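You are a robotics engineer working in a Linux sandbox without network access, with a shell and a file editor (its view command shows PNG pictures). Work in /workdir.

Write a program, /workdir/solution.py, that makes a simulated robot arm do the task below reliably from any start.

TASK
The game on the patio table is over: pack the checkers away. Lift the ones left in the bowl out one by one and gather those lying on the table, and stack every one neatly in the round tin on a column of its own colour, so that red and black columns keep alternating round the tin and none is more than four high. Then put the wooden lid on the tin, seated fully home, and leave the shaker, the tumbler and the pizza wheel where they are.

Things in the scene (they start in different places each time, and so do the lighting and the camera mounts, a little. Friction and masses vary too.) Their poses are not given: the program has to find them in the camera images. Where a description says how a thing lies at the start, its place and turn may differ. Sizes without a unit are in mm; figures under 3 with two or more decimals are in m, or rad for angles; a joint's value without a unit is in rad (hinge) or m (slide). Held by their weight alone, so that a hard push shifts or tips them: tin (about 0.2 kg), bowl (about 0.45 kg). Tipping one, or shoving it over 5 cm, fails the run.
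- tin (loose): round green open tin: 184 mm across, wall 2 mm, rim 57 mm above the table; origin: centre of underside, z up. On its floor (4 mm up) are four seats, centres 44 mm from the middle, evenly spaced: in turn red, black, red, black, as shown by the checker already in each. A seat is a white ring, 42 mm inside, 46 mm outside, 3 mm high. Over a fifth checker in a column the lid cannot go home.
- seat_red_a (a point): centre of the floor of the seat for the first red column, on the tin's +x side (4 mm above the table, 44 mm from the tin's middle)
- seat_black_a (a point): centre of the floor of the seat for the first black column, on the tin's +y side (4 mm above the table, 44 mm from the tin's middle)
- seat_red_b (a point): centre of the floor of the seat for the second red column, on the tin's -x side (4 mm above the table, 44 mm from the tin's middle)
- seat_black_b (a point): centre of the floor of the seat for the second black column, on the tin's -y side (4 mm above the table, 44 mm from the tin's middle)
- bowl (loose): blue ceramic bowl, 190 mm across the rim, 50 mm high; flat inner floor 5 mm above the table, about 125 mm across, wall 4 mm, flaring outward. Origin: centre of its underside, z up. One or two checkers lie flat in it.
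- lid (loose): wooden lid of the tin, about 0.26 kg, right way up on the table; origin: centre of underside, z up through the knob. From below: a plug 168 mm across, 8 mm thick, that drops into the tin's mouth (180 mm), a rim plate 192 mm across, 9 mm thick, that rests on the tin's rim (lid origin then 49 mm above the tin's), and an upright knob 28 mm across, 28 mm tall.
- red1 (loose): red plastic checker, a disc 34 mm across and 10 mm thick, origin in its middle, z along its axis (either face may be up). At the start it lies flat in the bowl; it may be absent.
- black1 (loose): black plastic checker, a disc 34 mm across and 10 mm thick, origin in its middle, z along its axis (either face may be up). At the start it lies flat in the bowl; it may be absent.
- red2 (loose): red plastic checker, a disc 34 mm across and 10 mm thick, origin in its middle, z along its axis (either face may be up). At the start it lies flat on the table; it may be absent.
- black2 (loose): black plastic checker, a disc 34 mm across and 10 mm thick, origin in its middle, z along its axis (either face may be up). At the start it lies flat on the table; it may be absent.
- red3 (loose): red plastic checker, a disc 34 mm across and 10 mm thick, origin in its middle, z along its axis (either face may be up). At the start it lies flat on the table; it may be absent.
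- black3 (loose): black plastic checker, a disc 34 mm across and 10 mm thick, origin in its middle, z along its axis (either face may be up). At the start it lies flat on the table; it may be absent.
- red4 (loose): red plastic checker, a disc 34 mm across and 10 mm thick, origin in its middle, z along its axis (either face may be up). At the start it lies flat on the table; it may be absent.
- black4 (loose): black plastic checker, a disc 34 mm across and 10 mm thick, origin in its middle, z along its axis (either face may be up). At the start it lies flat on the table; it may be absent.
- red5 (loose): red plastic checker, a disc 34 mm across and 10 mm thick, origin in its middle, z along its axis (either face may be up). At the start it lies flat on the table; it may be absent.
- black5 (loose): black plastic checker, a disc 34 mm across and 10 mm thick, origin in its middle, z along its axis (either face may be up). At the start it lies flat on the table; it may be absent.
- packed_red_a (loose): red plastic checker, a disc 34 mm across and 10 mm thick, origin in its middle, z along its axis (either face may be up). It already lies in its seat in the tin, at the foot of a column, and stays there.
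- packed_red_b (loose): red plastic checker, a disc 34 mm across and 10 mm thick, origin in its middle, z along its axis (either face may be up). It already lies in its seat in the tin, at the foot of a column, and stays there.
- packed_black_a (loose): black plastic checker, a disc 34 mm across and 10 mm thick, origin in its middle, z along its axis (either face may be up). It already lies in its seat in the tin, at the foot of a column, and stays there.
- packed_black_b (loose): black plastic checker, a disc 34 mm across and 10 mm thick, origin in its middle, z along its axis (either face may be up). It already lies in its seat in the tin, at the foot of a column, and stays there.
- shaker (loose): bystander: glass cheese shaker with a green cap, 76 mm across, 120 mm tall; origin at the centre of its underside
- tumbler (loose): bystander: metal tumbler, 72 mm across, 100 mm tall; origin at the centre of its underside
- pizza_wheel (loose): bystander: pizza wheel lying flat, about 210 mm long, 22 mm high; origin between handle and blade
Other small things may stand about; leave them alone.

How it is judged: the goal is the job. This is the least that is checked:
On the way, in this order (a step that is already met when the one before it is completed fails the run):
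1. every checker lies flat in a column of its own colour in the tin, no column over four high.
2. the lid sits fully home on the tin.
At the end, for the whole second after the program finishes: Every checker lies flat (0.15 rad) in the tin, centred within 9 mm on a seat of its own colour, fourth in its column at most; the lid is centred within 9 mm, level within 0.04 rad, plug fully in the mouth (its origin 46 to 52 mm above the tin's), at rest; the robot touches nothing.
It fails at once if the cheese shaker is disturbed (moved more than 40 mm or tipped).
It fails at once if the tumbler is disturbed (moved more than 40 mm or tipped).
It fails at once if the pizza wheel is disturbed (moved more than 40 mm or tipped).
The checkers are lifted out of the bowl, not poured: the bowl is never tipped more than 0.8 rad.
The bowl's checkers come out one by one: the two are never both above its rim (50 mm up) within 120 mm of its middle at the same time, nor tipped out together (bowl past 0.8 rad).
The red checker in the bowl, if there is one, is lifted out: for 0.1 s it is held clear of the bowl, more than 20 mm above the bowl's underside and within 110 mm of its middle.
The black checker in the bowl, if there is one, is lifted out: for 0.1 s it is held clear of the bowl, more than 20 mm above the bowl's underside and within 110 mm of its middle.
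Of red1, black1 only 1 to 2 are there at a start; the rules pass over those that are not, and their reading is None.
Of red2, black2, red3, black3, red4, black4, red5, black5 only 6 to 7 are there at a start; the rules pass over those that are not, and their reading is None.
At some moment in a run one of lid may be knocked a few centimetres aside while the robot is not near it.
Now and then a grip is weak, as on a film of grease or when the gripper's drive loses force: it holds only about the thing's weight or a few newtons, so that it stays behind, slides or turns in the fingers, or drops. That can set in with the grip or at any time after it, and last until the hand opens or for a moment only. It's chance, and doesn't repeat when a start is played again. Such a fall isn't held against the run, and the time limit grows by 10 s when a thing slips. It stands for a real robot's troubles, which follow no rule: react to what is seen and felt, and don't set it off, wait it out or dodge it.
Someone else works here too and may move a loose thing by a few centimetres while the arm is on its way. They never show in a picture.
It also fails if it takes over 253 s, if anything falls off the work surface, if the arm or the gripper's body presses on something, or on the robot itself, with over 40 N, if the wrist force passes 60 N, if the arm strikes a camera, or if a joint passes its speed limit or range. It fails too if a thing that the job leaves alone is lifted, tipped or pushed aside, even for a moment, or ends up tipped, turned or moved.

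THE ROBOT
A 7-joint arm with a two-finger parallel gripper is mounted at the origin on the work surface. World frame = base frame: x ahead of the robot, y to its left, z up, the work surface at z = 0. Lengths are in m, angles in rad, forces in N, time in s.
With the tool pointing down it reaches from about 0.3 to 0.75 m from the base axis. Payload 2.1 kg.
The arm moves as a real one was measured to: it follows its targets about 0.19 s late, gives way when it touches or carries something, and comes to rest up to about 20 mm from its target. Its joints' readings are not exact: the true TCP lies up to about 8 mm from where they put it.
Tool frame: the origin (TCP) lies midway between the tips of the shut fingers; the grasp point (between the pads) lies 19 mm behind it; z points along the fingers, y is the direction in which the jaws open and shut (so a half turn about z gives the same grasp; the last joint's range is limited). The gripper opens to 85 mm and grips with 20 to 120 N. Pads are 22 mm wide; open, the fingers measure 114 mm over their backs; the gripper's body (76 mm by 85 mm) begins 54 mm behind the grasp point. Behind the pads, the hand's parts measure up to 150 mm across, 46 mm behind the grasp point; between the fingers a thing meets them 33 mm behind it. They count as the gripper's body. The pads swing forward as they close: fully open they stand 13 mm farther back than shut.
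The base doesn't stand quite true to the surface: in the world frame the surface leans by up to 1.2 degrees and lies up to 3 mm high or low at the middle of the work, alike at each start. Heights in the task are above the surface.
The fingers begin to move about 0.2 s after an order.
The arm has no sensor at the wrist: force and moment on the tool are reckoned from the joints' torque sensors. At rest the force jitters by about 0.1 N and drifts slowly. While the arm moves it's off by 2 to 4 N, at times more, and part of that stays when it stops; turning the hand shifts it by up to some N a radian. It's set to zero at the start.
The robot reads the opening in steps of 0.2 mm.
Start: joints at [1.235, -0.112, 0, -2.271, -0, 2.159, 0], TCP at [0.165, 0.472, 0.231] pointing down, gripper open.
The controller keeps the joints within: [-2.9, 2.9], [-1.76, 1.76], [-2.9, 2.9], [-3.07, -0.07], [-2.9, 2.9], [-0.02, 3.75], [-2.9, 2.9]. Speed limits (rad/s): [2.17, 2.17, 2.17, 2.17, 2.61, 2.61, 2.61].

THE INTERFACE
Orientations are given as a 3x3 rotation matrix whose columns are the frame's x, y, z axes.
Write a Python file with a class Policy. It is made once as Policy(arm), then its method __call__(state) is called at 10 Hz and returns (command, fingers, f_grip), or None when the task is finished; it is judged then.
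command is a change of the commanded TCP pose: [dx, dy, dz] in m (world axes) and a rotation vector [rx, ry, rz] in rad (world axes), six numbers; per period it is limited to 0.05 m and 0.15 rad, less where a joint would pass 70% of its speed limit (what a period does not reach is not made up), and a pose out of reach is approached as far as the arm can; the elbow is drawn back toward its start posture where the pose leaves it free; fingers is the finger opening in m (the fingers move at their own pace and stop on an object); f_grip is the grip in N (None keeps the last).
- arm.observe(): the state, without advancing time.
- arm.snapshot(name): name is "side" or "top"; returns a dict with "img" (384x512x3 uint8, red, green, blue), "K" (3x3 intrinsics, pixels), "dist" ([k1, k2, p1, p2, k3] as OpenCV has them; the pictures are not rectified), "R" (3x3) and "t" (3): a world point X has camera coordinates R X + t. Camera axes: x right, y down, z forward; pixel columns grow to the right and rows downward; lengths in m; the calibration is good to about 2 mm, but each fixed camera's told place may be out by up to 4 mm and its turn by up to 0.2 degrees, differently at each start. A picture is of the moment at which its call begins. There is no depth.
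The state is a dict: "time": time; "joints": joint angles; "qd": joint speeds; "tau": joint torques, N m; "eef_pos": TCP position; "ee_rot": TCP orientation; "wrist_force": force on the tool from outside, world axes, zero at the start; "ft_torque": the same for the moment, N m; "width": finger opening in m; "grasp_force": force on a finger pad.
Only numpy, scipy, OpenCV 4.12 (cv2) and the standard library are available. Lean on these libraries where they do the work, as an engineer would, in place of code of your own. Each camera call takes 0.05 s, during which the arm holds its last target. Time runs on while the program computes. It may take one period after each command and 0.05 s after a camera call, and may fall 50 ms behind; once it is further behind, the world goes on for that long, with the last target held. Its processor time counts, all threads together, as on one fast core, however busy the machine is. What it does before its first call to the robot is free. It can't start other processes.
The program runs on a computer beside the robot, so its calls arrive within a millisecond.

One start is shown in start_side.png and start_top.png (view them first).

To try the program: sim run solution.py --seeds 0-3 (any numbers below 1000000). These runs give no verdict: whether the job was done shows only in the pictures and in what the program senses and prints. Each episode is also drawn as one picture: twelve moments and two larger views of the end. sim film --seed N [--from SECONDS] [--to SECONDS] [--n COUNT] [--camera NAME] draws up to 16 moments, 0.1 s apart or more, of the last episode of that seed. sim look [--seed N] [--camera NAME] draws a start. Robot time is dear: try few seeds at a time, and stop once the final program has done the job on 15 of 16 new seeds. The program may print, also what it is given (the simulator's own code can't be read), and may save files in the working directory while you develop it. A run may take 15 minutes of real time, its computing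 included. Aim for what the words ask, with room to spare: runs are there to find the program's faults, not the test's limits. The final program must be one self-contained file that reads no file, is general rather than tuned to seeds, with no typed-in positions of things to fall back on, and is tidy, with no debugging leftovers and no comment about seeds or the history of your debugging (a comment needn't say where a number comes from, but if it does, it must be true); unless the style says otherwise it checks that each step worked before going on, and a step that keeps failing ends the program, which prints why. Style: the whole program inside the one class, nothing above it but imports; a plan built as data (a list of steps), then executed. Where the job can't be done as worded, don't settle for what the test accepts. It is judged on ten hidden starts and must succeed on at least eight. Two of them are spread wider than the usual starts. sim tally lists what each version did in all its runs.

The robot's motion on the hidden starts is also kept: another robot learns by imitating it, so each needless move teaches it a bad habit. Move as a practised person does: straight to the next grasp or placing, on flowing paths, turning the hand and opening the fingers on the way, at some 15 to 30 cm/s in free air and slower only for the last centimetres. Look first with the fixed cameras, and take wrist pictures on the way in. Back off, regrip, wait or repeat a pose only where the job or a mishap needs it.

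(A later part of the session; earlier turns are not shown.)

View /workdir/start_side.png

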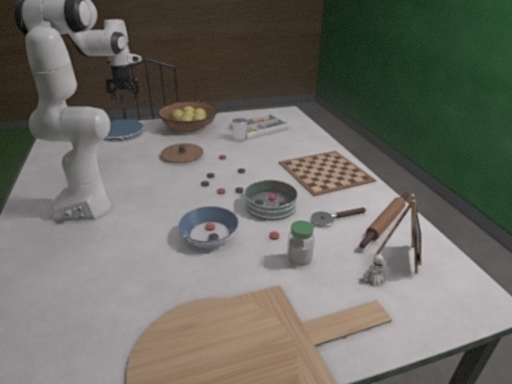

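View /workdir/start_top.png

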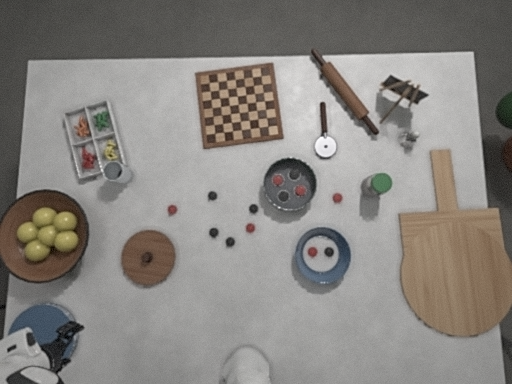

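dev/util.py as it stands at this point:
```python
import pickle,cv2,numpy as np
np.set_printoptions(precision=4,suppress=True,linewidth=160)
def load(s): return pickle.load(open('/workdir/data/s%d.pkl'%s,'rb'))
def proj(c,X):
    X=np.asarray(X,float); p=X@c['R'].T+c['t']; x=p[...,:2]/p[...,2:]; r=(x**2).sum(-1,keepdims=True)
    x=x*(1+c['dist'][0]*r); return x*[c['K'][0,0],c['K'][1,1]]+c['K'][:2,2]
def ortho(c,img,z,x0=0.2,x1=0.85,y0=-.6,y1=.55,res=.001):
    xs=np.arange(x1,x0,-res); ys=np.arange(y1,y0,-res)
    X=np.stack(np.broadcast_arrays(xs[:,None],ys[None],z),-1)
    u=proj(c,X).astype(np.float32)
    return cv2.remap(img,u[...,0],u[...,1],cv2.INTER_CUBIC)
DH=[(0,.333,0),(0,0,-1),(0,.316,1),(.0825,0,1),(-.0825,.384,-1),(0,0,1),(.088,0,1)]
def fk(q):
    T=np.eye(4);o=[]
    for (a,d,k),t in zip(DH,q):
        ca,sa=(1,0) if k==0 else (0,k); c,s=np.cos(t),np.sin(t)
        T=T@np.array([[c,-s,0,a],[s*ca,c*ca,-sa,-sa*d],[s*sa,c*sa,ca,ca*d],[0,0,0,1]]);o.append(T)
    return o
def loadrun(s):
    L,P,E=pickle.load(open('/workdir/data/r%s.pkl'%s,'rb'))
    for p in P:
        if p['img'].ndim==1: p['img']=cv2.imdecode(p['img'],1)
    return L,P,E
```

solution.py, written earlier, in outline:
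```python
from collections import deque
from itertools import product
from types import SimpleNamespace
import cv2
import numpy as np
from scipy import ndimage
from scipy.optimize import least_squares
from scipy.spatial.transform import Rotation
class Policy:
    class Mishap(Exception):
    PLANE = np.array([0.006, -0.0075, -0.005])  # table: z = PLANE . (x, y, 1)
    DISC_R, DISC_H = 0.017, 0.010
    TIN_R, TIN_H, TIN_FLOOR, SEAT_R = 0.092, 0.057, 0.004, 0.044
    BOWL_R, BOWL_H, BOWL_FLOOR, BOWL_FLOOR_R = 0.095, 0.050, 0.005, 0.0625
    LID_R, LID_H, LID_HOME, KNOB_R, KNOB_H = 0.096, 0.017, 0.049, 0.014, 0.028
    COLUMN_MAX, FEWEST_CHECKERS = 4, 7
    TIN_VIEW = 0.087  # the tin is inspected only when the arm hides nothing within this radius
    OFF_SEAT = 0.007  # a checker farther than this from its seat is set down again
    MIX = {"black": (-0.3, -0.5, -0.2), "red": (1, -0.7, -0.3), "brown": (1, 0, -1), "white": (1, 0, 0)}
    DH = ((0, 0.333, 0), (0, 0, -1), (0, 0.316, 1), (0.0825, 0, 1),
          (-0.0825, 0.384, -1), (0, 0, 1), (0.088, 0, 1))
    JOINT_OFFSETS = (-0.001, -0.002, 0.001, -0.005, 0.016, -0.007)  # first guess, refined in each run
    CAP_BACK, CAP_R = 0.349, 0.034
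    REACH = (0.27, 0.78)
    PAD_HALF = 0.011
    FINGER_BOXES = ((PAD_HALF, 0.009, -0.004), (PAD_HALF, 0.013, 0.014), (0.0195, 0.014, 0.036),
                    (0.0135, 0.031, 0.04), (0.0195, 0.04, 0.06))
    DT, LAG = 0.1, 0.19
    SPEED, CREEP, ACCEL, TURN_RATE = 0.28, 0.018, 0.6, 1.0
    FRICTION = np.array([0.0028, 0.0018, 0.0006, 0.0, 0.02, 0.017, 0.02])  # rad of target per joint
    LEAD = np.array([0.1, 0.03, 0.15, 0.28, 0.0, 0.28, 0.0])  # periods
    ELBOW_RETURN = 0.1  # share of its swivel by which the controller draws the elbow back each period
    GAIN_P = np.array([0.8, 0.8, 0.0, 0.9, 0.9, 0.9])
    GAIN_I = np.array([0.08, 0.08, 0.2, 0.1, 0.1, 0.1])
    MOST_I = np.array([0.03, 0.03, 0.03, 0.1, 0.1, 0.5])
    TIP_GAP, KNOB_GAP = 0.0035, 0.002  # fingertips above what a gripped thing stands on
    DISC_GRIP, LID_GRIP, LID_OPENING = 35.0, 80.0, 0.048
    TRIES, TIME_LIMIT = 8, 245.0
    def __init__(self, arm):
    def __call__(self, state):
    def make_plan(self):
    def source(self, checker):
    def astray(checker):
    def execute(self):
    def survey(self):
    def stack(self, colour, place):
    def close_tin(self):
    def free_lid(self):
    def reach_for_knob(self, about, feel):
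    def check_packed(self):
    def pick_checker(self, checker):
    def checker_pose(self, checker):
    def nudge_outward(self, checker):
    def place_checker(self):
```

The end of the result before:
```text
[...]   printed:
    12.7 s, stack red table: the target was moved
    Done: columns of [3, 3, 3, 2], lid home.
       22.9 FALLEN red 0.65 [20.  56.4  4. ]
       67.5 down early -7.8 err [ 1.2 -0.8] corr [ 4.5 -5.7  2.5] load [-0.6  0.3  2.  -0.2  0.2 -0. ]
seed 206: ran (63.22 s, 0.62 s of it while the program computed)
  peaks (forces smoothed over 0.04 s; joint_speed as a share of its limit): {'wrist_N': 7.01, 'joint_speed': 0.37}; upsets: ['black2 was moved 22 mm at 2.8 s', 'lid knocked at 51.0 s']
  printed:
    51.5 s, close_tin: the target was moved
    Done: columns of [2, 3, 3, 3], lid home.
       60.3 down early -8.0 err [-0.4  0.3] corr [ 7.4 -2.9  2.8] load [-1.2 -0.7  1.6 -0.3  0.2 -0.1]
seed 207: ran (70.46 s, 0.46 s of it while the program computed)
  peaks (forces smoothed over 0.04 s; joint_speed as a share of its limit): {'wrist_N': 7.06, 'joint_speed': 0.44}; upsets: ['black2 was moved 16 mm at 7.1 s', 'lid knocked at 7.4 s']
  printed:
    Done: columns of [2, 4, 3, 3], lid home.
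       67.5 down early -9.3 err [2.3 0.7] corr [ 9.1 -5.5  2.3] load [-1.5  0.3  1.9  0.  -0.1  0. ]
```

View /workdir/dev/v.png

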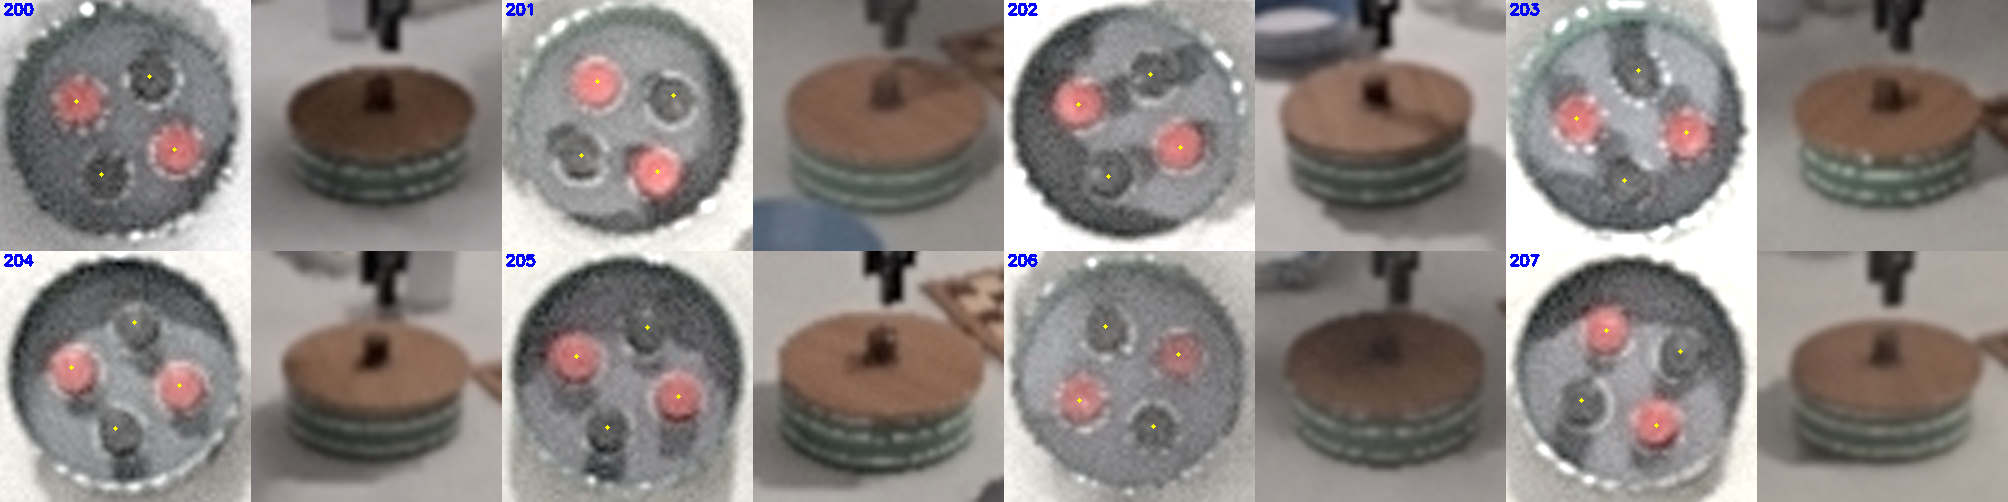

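```bash
cd /workdir/dev && python3 - <<'E'
from util import *
o=[]
for r in range(200,208):
    L,P,E=loadrun(r);o.append(np.hstack([cv2.resize(P[-2]['img'][80:320,60:460],(500,300)),cv2.resize(P[-1]['img'][100:316,60:420],(500,300))]))
    F=np.array([l['wrist_force'] for l in L]);k=np.linalg.norm(F,axis=1).argmax();print(r,round(L[k]['time'],1),F[k].round(1),L[k]['eef_pos'].round(3),round(L[k]['width'],3))
cv2.imwrite('v.png',np.vstack([np.hstack(o[i:i+2]) for i in range(0,8,2)])[...,::-1])
E
cd ..; (for s in 208-209 210-211 212-213 214-215; do sim run solution.py --seeds $s > dev/f$s.log 2>&1 & done; wait); cat dev/f2*.log
```

View /workdir/dev/v.png

```text
200 6.5 [-3.9  4.   9.4] [ 0.41  -0.424  0.004] 0.056
201 5.9 [-0.9  3.4  9.9] [ 0.449 -0.26   0.003] 0.05
202 35.4 [-4.   0.5  9.5] [0.539 0.097 0.016] 0.032
203 10.9 [-5.8  5.  15.3] [0.605 0.079 0.013] 0.032
204 5.8 [-9.7  3.8 35. ] [ 0.364 -0.224  0.003] 0.05
205 6.8 [-1.5  2.1  7.6] [ 0.485 -0.429  0.004] 0.056
206 34.0 [-3.6  2.7 17.2] [ 0.438 -0.116  0.003] 0.032
207 16.8 [-4.6 -1.9 11.4] [0.58  0.005 0.017] 0.032
seed 208: ran (61.11 s, 0.16 s of it while the program computed)
  peaks (forces smoothed over 0.04 s; joint_speed as a share of its limit): {'wrist_N': 8.72, 'joint_speed': 0.44}; upsets: ['lid knocked at 39.3 s']
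  printed:
    Done: columns of [3, 3, 3, 2], lid home.
seed 209: ran (70.73 s, 0.28 s of it while the program computed)
  peaks (forces smoothed over 0.04 s; joint_speed as a share of its limit): {'wrist_N': 7.53, 'joint_speed': 0.43}
  printed:
    Done: columns of [3, 3, 3, 3], lid home.
seed 208 drawn, picture: /workdir/pics/film_105_208.png
seed 209 drawn, picture: /workdir/pics/film_105_209.png
2 run
seed 210: ran (65.73 s, 0.23 s of it while the program computed)
  peaks (forces smoothed over 0.04 s; joint_speed as a share of its limit): {'wrist_N': 8.29, 'joint_speed': 0.47}; upsets: ['black2 was moved 23 mm at 7.7 s', 'lid knocked at 18.4 s']
  printed:
    13.1 s, stack black table: it stayed behind
    Done: columns of [2, 3, 2, 4], lid home.
seed 211: ran (71.02 s, 0.12 s of it while the program computed)
  peaks (forces smoothed over 0.04 s; joint_speed as a share of its limit): {'wrist_N': 10.79, 'joint_speed': 0.65}; upsets: ['red2 was moved 22 mm at 10.7 s', 'lid knocked at 18.3 s']
  printed:
    Done: columns of [3, 2, 4, 3], lid home.
seed 210 drawn, picture: /workdir/pics/film_102_210.png
seed 211 drawn, picture: /workdir/pics/film_102_211.png
2 run
seed 212: ran (63.74 s, 0.14 s of it while the program computed)
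  peaks (forces smoothed over 0.04 s; joint_speed as a share of its limit): {'wrist_N': 7.29, 'joint_speed': 0.41}
  printed:
    33.5 s, stack black table: it stayed behind
    Done: columns of [3, 3, 3, 2], lid home.
seed 213: ran (73.73 s, 0.12 s of it while the program computed)
  peaks (forces smoothed over 0.04 s; joint_speed as a share of its limit): {'wrist_N': 7.57, 'joint_speed': 0.46}
  printed:
    Done: columns of [3, 3, 3, 3], lid home.
seed 212 drawn, picture: /workdir/pics/film_101_212.png
seed 213 drawn, picture: /workdir/pics/film_101_213.png
2 run
seed 214: ran (75.75 s, 0.2 s of it while the program computed)
  peaks (forces smoothed over 0.04 s; joint_speed as a share of its limit): {'wrist_N': 7.7, 'joint_speed': 0.49}; upsets: ['red2 was moved 24 mm at 6.4 s', 'lid knocked at 19.8 s']
  printed:
    10.3 s, stack red table: the target was moved
    13.8 s, stack red table: the fingers closed to 0 mm
    Done: columns of [3, 3, 3, 3], lid home.
seed 215: ran (74.77 s, 0.22 s of it while the program computed)
  peaks (forces smoothed over 0.04 s; joint_speed as a share of its limit): {'wrist_N': 8.82, 'joint_speed': 0.5}; upsets: ['red2 was moved 25 mm at 3.6 s', 'lid knocked at 37.1 s']
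  printed:
    61.4 s, stack black table: it slipped out of the fingers
    Done: columns of [2, 4, 3, 3], lid home.
seed 214 drawn, picture: /workdir/pics/film_104_214.png
seed 215 drawn, picture: /workdir/pics/film_104_215.png
2 run
```

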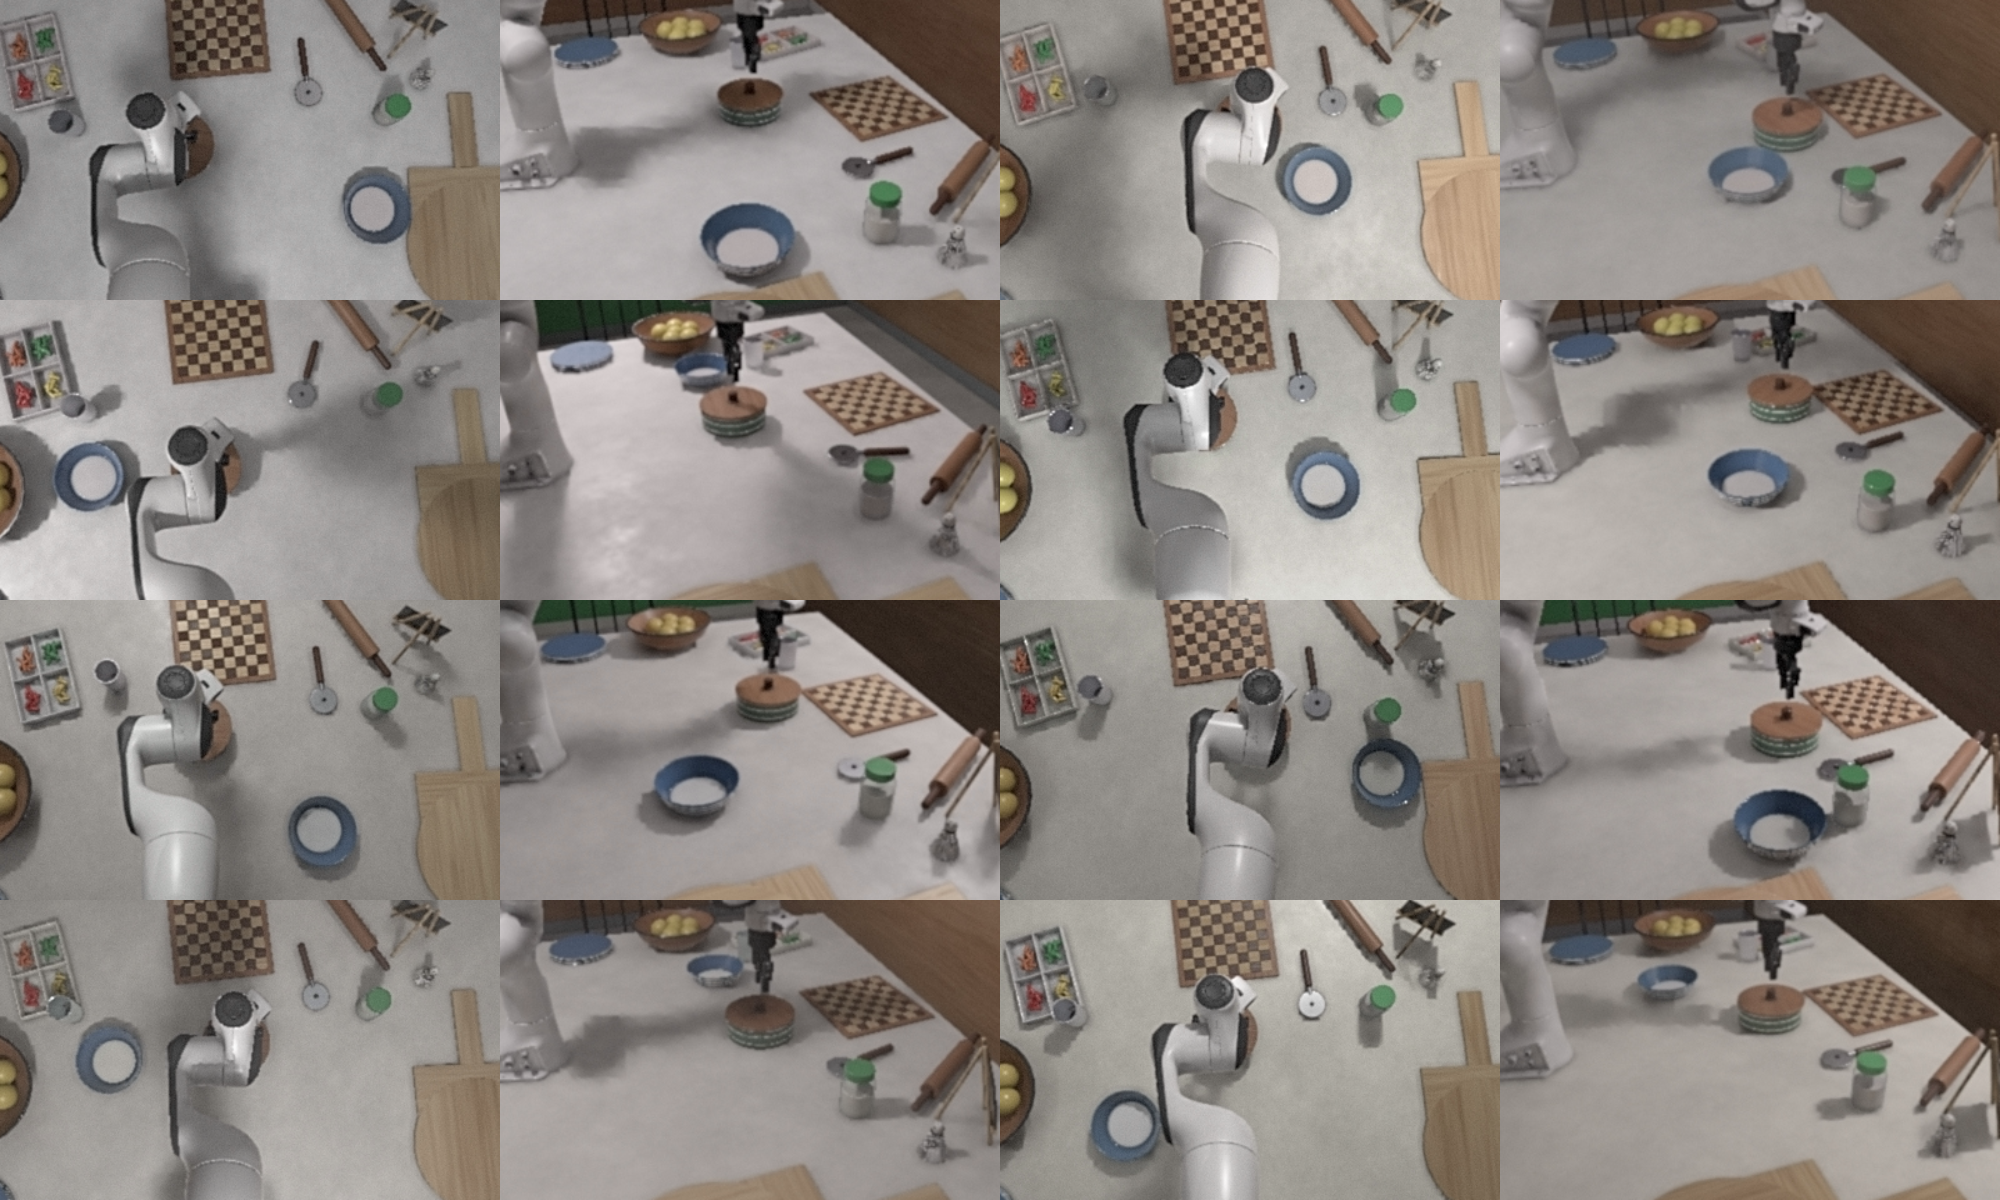

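```bash
cd /workdir; for a in 208:61.1 209:70.7 210:65.7 211:71.0 212:63.7 213:73.7 214:75.7 215:74.7; do s=${a%:*}; t=${a#*:}; sim film --seed $s --from $(python3 -c "print($t-7.5)") --to $t --n 2 --camera top; done; ls -t pics | head -10; python3 -c "
import cv2,glob,os
f=max(glob.glob('pics/*'),key=os.path.getmtime);print(f,cv2.imread(f).shape,cv2.imread('pics/film_104_215.png').shape)"
```

View /workdir/pics/film_104_215.png

```text
picture: /workdir/pics/part_0_208.png
picture: /workdir/pics/part_1_209.png
picture: /workdir/pics/part_2_210.png
picture: /workdir/pics/part_3_211.png
picture: /workdir/pics/part_4_212.png
picture: /workdir/pics/part_5_213.png
picture: /workdir/pics/part_6_214.png
picture: /workdir/pics/part_7_215.png
part_7_215.png
part_6_214.png
part_5_213.png
part_4_212.png
part_3_211.png
part_2_210.png
part_1_209.png
part_0_208.png
film_102_211.png
film_102_210.png
pics/part_7_215.png (450, 1200, 3) (1125, 1200, 3)
```

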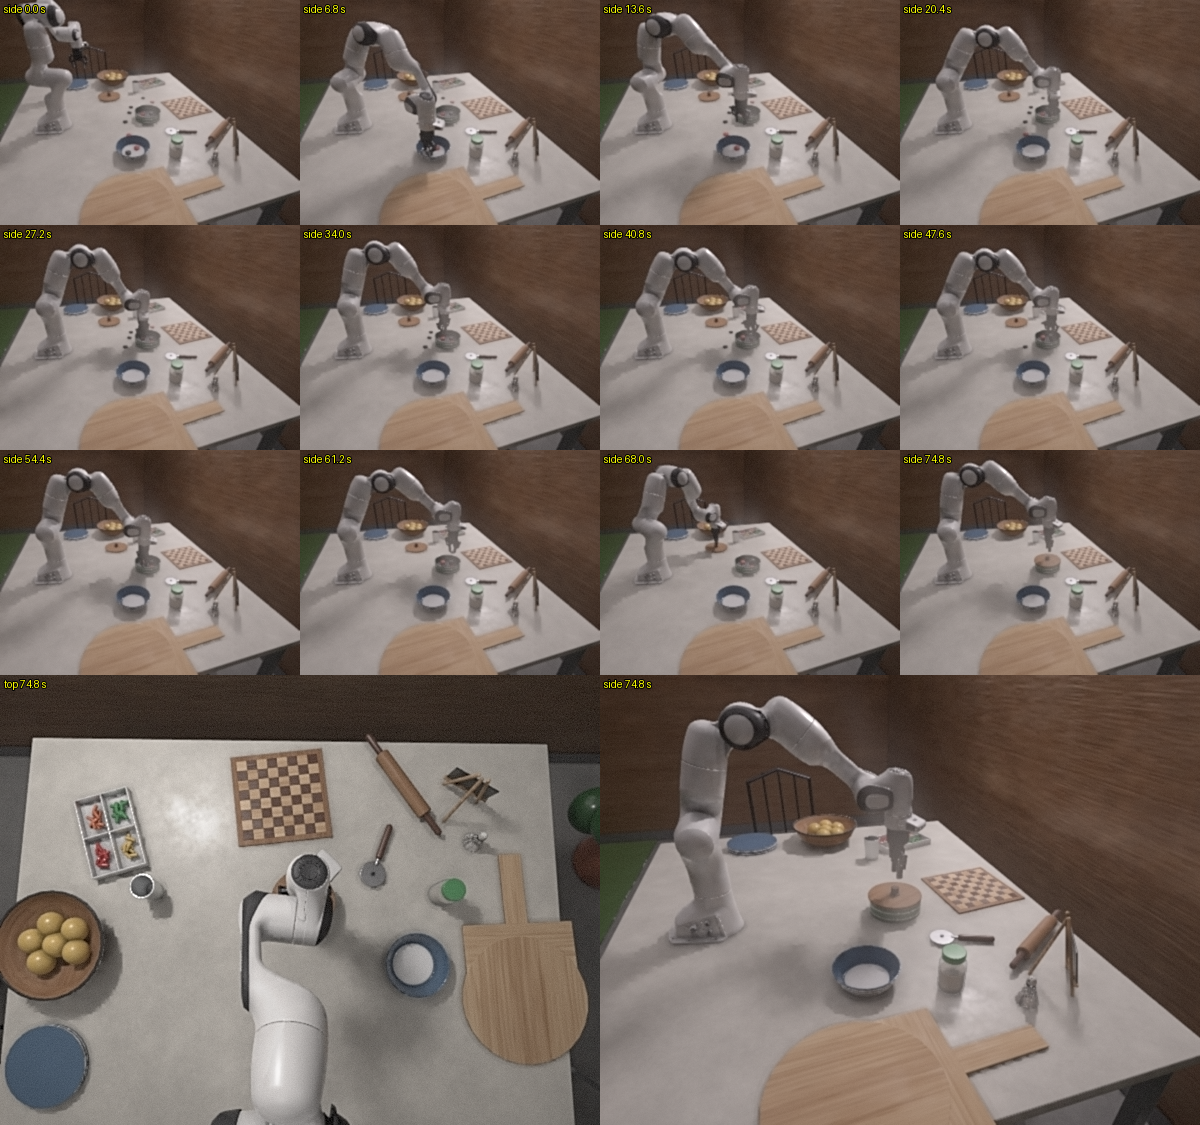

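```bash
cd /workdir; python3 - <<'E'
import cv2,glob,numpy as np
o=[]
for s in range(208,216):
    a=cv2.imread(glob.glob('pics/part_*_%d.png'%s)[0])[175:335,200:400];b=cv2.imread(glob.glob('pics/film_*_%d.png'%s)[0])[830:1030,770:1020]
    v=np.hstack([cv2.resize(x,(500,400),interpolation=cv2.INTER_CUBIC) for x in (a,b)]);v=(np.clip(v/200,0,1)**.8*255).astype('uint8');cv2.putText(v,str(s),(3,18),0,.7,(0,0,255),2);o.append(v)
cv2.imwrite('dev/v.png',np.vstack([np.hstack(o[i:i+2]) for i in range(0,8,2)]))
E
sim film --seed 215 --from 66.5 --to 67.5 --n 2 --camera side; python3 - <<'E'
import cv2,glob,numpy as np
a=cv2.imread('/workdir/pics/part_7_215.png')[180:270,260:350];b=cv2.imread(glob.glob('/workdir/pics/part_8_215.png')[0])[185:265,255:335]
v=np.hstack([cv2.resize(x,(600,600),interpolation=cv2.INTER_CUBIC) for x in (a,b)]);cv2.imwrite('/workdir/dev/t.png',(np.clip(v/170,0,1)**.9*255).astype('uint8'))
E
sim tally | tail -14
```

View /workdir/dev/v.png

View /workdir/dev/t.png

```text
picture: /workdir/pics/part_8_215.png
versions 1-15: 79 runs
version 16, dev/loggedc.py: 1 runs, on seeds 22; peak wrist force 15 N, highest fall 11 mm, largest shift of a thing to be left alone 2 mm
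version 17, dev/loggedb.py: 1 runs, on seeds 21; peak wrist force 11 N, highest fall 23 mm, largest shift of a thing to be left alone 2 mm
version 18, dev/loggeda.py: 1 runs, on seeds 20; peak wrist force 12 N, highest fall 23 mm, largest shift of a thing to be left alone 3 mm
version 19, dev/loggeda.py: 1 runs, on seeds 20; peak wrist force 23 N, highest fall 2 mm, largest shift of a thing to be left alone 3 mm
version 20, dev/loggedb.py: 1 runs, on seeds 21; peak wrist force 10 N, highest fall 23 mm, largest shift of a thing to be left alone 2 mm
version 21, dev/loggedd.py: 1 runs, on seeds 12; peak wrist force 7 N, highest fall 63 mm, largest shift of a thing to be left alone 1 mm
version 22, dev/loggedc.py: 1 runs, on seeds 11; peak wrist force 10 N, highest fall 25 mm, largest shift of a thing to be left alone 1 mm
version 23, dev/loggedb.py: 1 runs, on seeds 13; peak wrist force 7 N, highest fall 46 mm, largest shift of a thing to be left alone 0 mm
version 24, dev/loggeda.py: 1 runs, on seeds 20; peak wrist force 11 N, highest fall 52 mm, largest shift of a thing to be left alone 4 mm
version 25, dev/loggedc.py: 1 runs, on seeds 11; peak wrist force 7 N, highest fall 48 mm, largest shift of a thing to be left alone 1 mm
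version 26, dev/loggeda.py: 8 runs, on seeds 200-207; peak wrist force 14 N, highest fall 0 mm, largest shift of a thing to be left alone 2 mm
version 27, solution.py as it stands: 8 runs, on seeds 208-215; peak wrist force 11 N, highest fall 35 mm, largest shift of a thing to be left alone 3 mm
```

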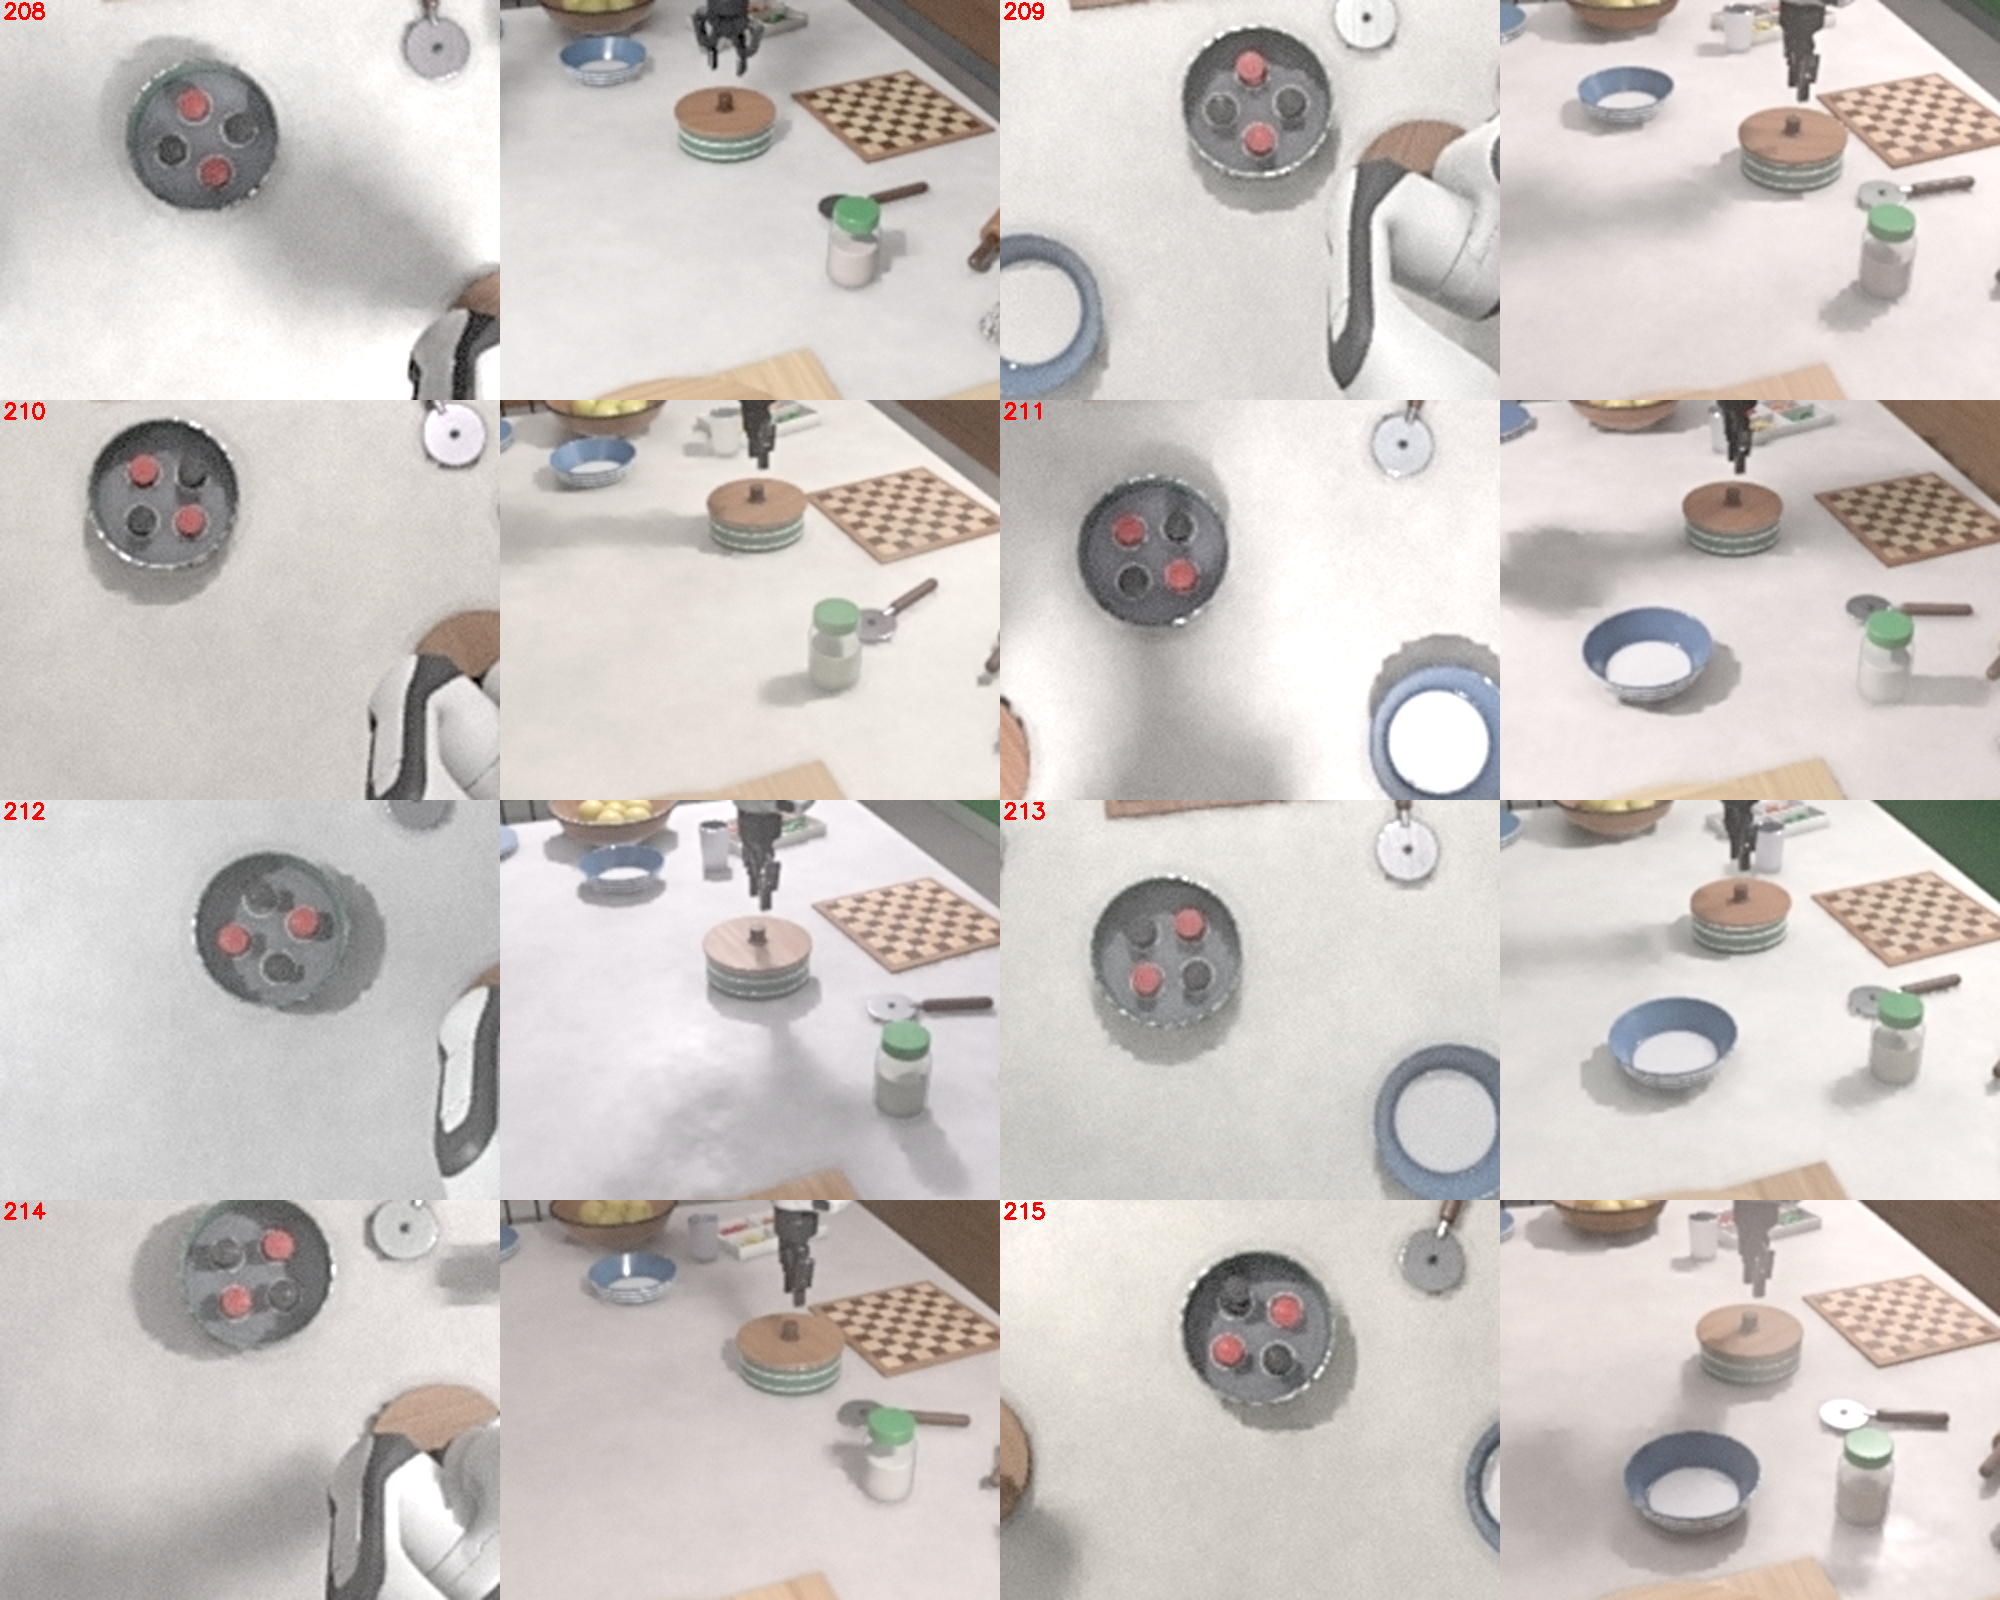

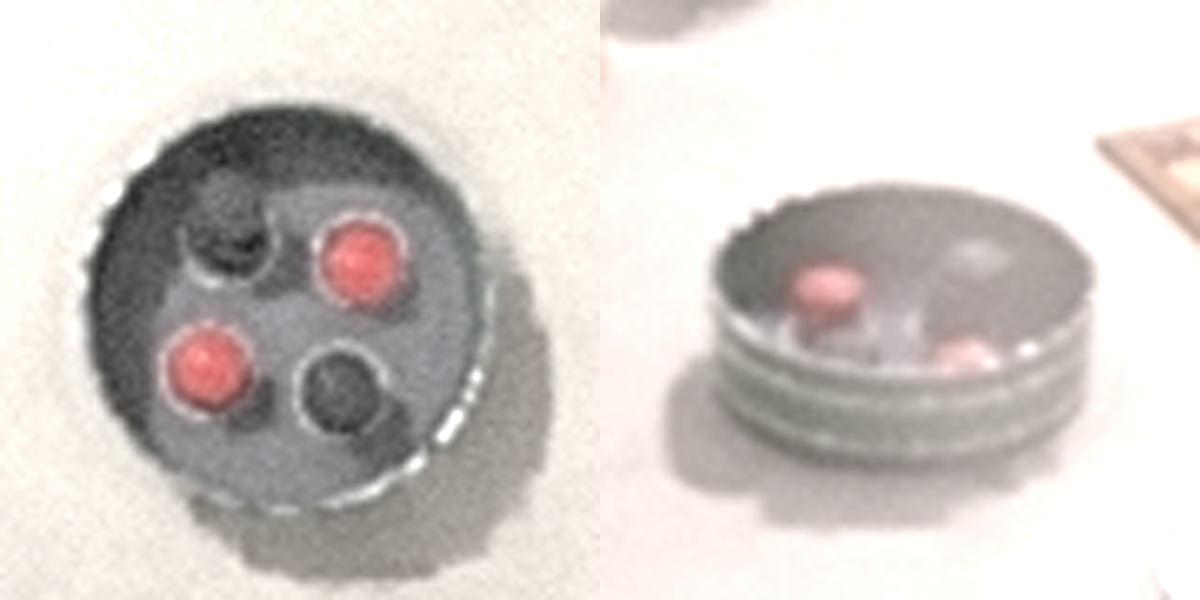

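```bash
cd /workdir/dev && OPENBLAS_NUM_THREADS=1 python3 - <<'E'
import sys; sys.path.insert(0,'/workdir')
from util import *
from solution import Policy
from types import SimpleNamespace as N
np.set_printoptions(precision=1)
o=[]
for r in (20,'k20',21,200,201,202,203,204,205,206,207):
    L,P,E=loadrun(r);T=[N(**d) for d in P if d['name']=='top'];p=Policy(None);p.find_vessels(T[0]);p.loose=p.find_checkers(T[0],np.array([.45,0,0]),(.34,.66));c=p.find_clutter(T[0])
    th={'bowl':p.bowl.spot+[0,0,.005]}
    k=c[c[:,2]>.05]
    for i in range(len(k)//35): th['tall%d'%i]=k[35*i:35*i+35].mean(0)
    th['wheel']=c[c[:,2]<.05][-36:].mean(0)
    print(r,end=' ')
    for n,s in th.items():
        V=[t for t in T if p.in_view(t,s,.075)];h=.075 if n=='bowl' else .05
        if len(V)<8: continue
        def g(ts):
            v=np.mean([p.shade(p.rectify(t,s,h,.001)[0],'black') for t in ts],0);return cv2.GaussianBlur(v,(0,0),2)-cv2.GaussianBlur(v,(0,0),6)
        try: print(n,cv2.findTransformECC(g(V[:3]),g(V[-3:]),np.eye(2,3,dtype='f'),cv2.MOTION_TRANSLATION)[1][::-1,2],end=' ')
        except cv2.error: print(n,'?',end=' ')
    print()
    if r in(20,21,200,204):
        f=lambda ts:np.log(np.mean([t.img for t in ts],(0,3))+10);d=f(T[-3:])-f(T[:3]);d-=cv2.GaussianBlur(d,(0,0),4);o.append(cv2.resize(np.clip(128+500*d,0,255).astype('uint8'),None,fx=1.7,fy=1.7))
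cv2.imwrite('v.png',np.vstack([np.hstack(o[:2]),np.hstack(o[2:])]))
E
```

View /workdir/dev/v.png

```text
20 bowl [ 0.7 -0.8] tall0 [-0.1 -0.3] tall1 [-0.   0.1] tall2 [0. 0.] wheel [-0.1 -0. ] 
k20 bowl [ 1.7 -2.4] tall0 [-0.1  0.1] tall1 [0. 0.] tall2 [-0.  0.] wheel [-0.  -0.1] 
21 bowl [ 1.7 -0.6] tall0 [0.1 0. ] tall1 [-0.1  0. ] tall2 [ 0.1 -0. ] wheel [-0. -0.] 
200 bowl [ 1.1 -1.7] tall0 [-0.1 -0.1] tall1 [-0.1  0. ] tall2 [-0. -0.] wheel [0.1 0.1] 
201 bowl [ 0.7 -0.9] tall0 [0.3 0.1] tall1 [0.  0.2] tall2 [ 0. -0.] wheel [-0.1 -0.1] 
202 bowl [-0.2  2.1] tall0 [-0.   0.2] tall1 [ 0.  -0.1] tall2 [-0. -0.] wheel [-0.1 -0. ] 
203 bowl [1.9 0.8] tall0 [-0. -0.] tall1 [-0.4  0.3] tall2 [ 0.1 -0.1] wheel [ 0.1 -0. ] 
204 bowl [ 1.1 -1.6] tall0 [0.1 0. ] tall1 [0. 0.] tall2 [-0. -0.] wheel [-0.1 -0. ] 
205 bowl [ 1.4 -1.8] tall0 [ 0. -0.] tall1 [0.  0.1] tall2 [-0.2 -0.2] wheel [-0.1  0. ] 
206 bowl [0.3 0.2] tall0 [ 0.  -0.1] tall1 [-0.1 -0.1] tall2 [-0.1 -0. ] wheel [ 0.1 -0. ] 
207 bowl [-1.3  0.5] tall0 [ 0.  -0.1] tall1 [-0.2 -0.1] tall2 [-0. -0.] wheel [-0.4 -0.1]
```

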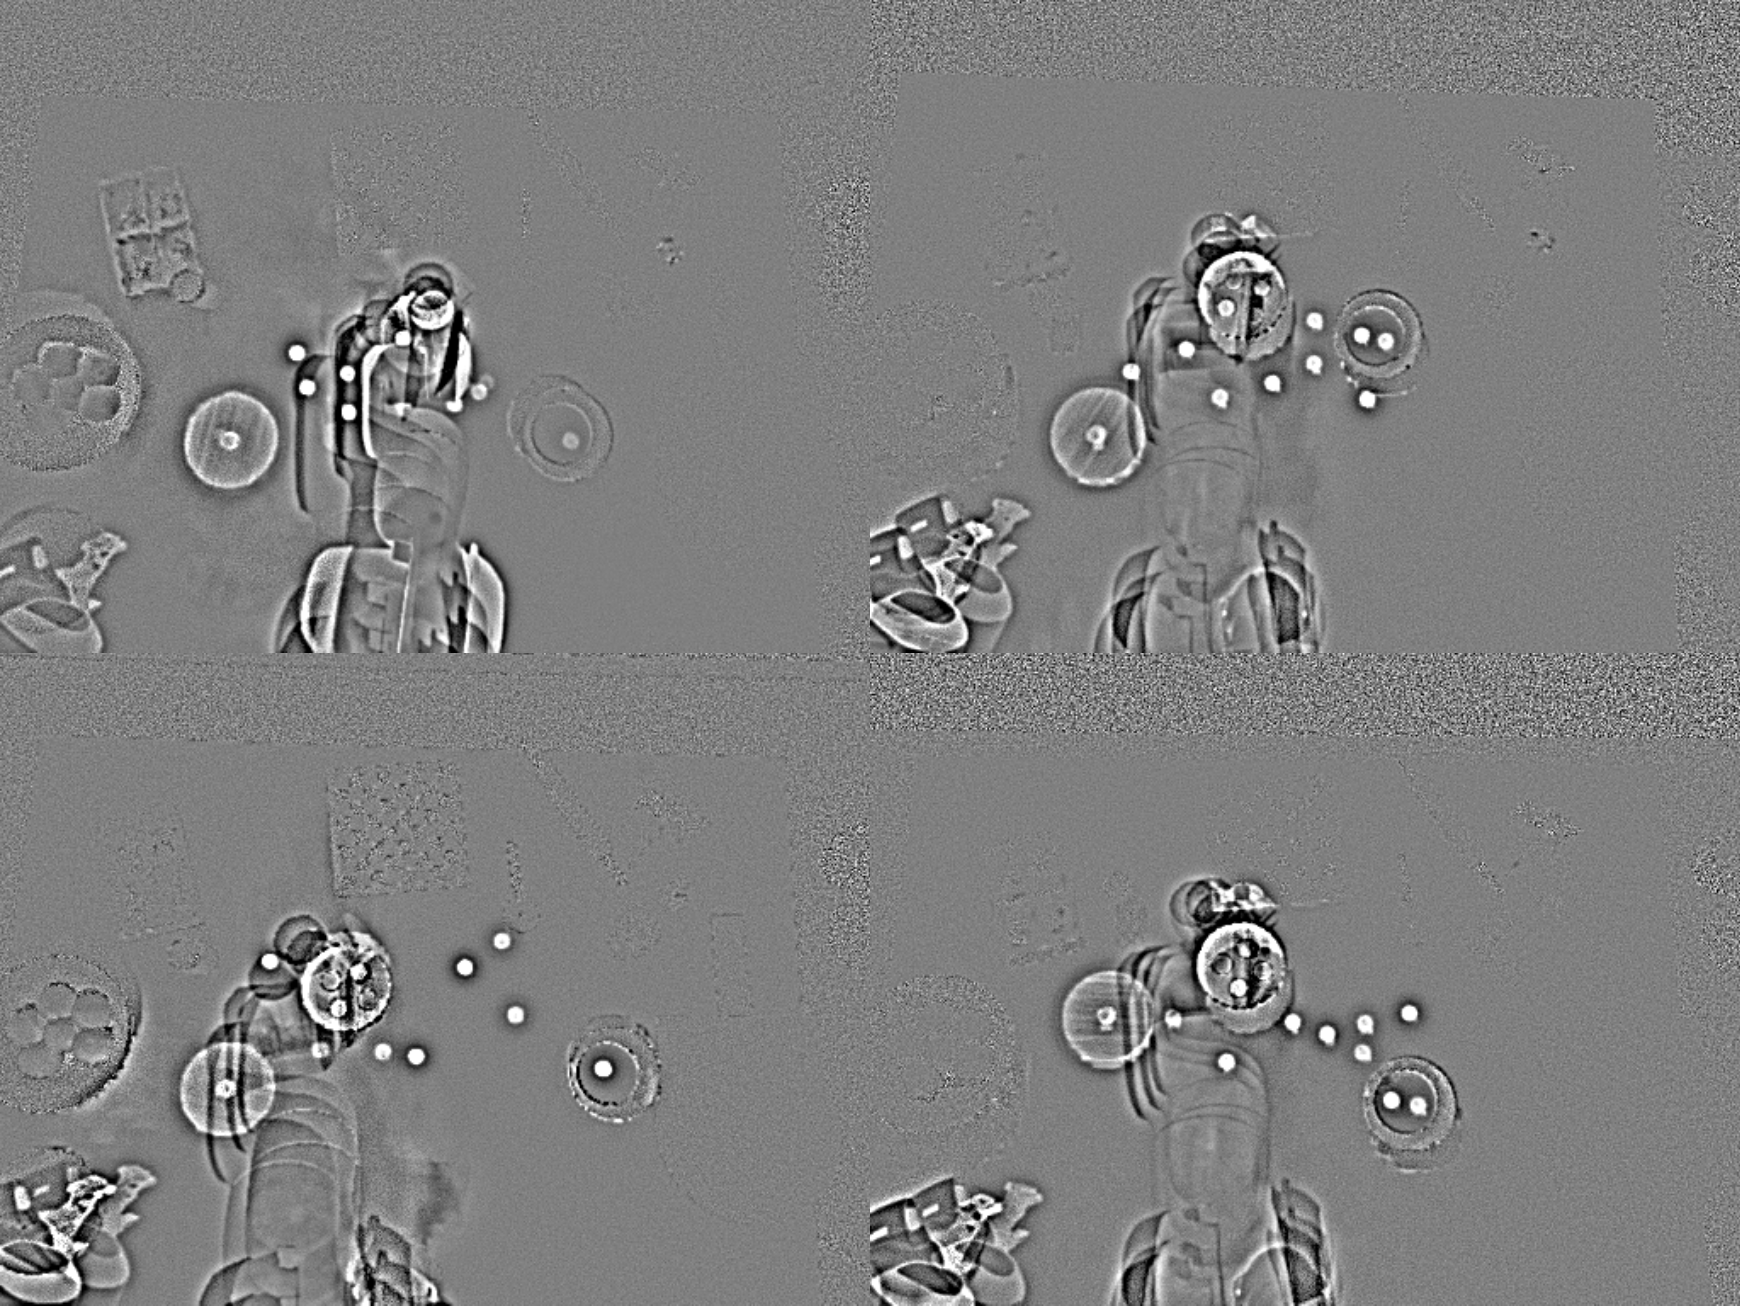

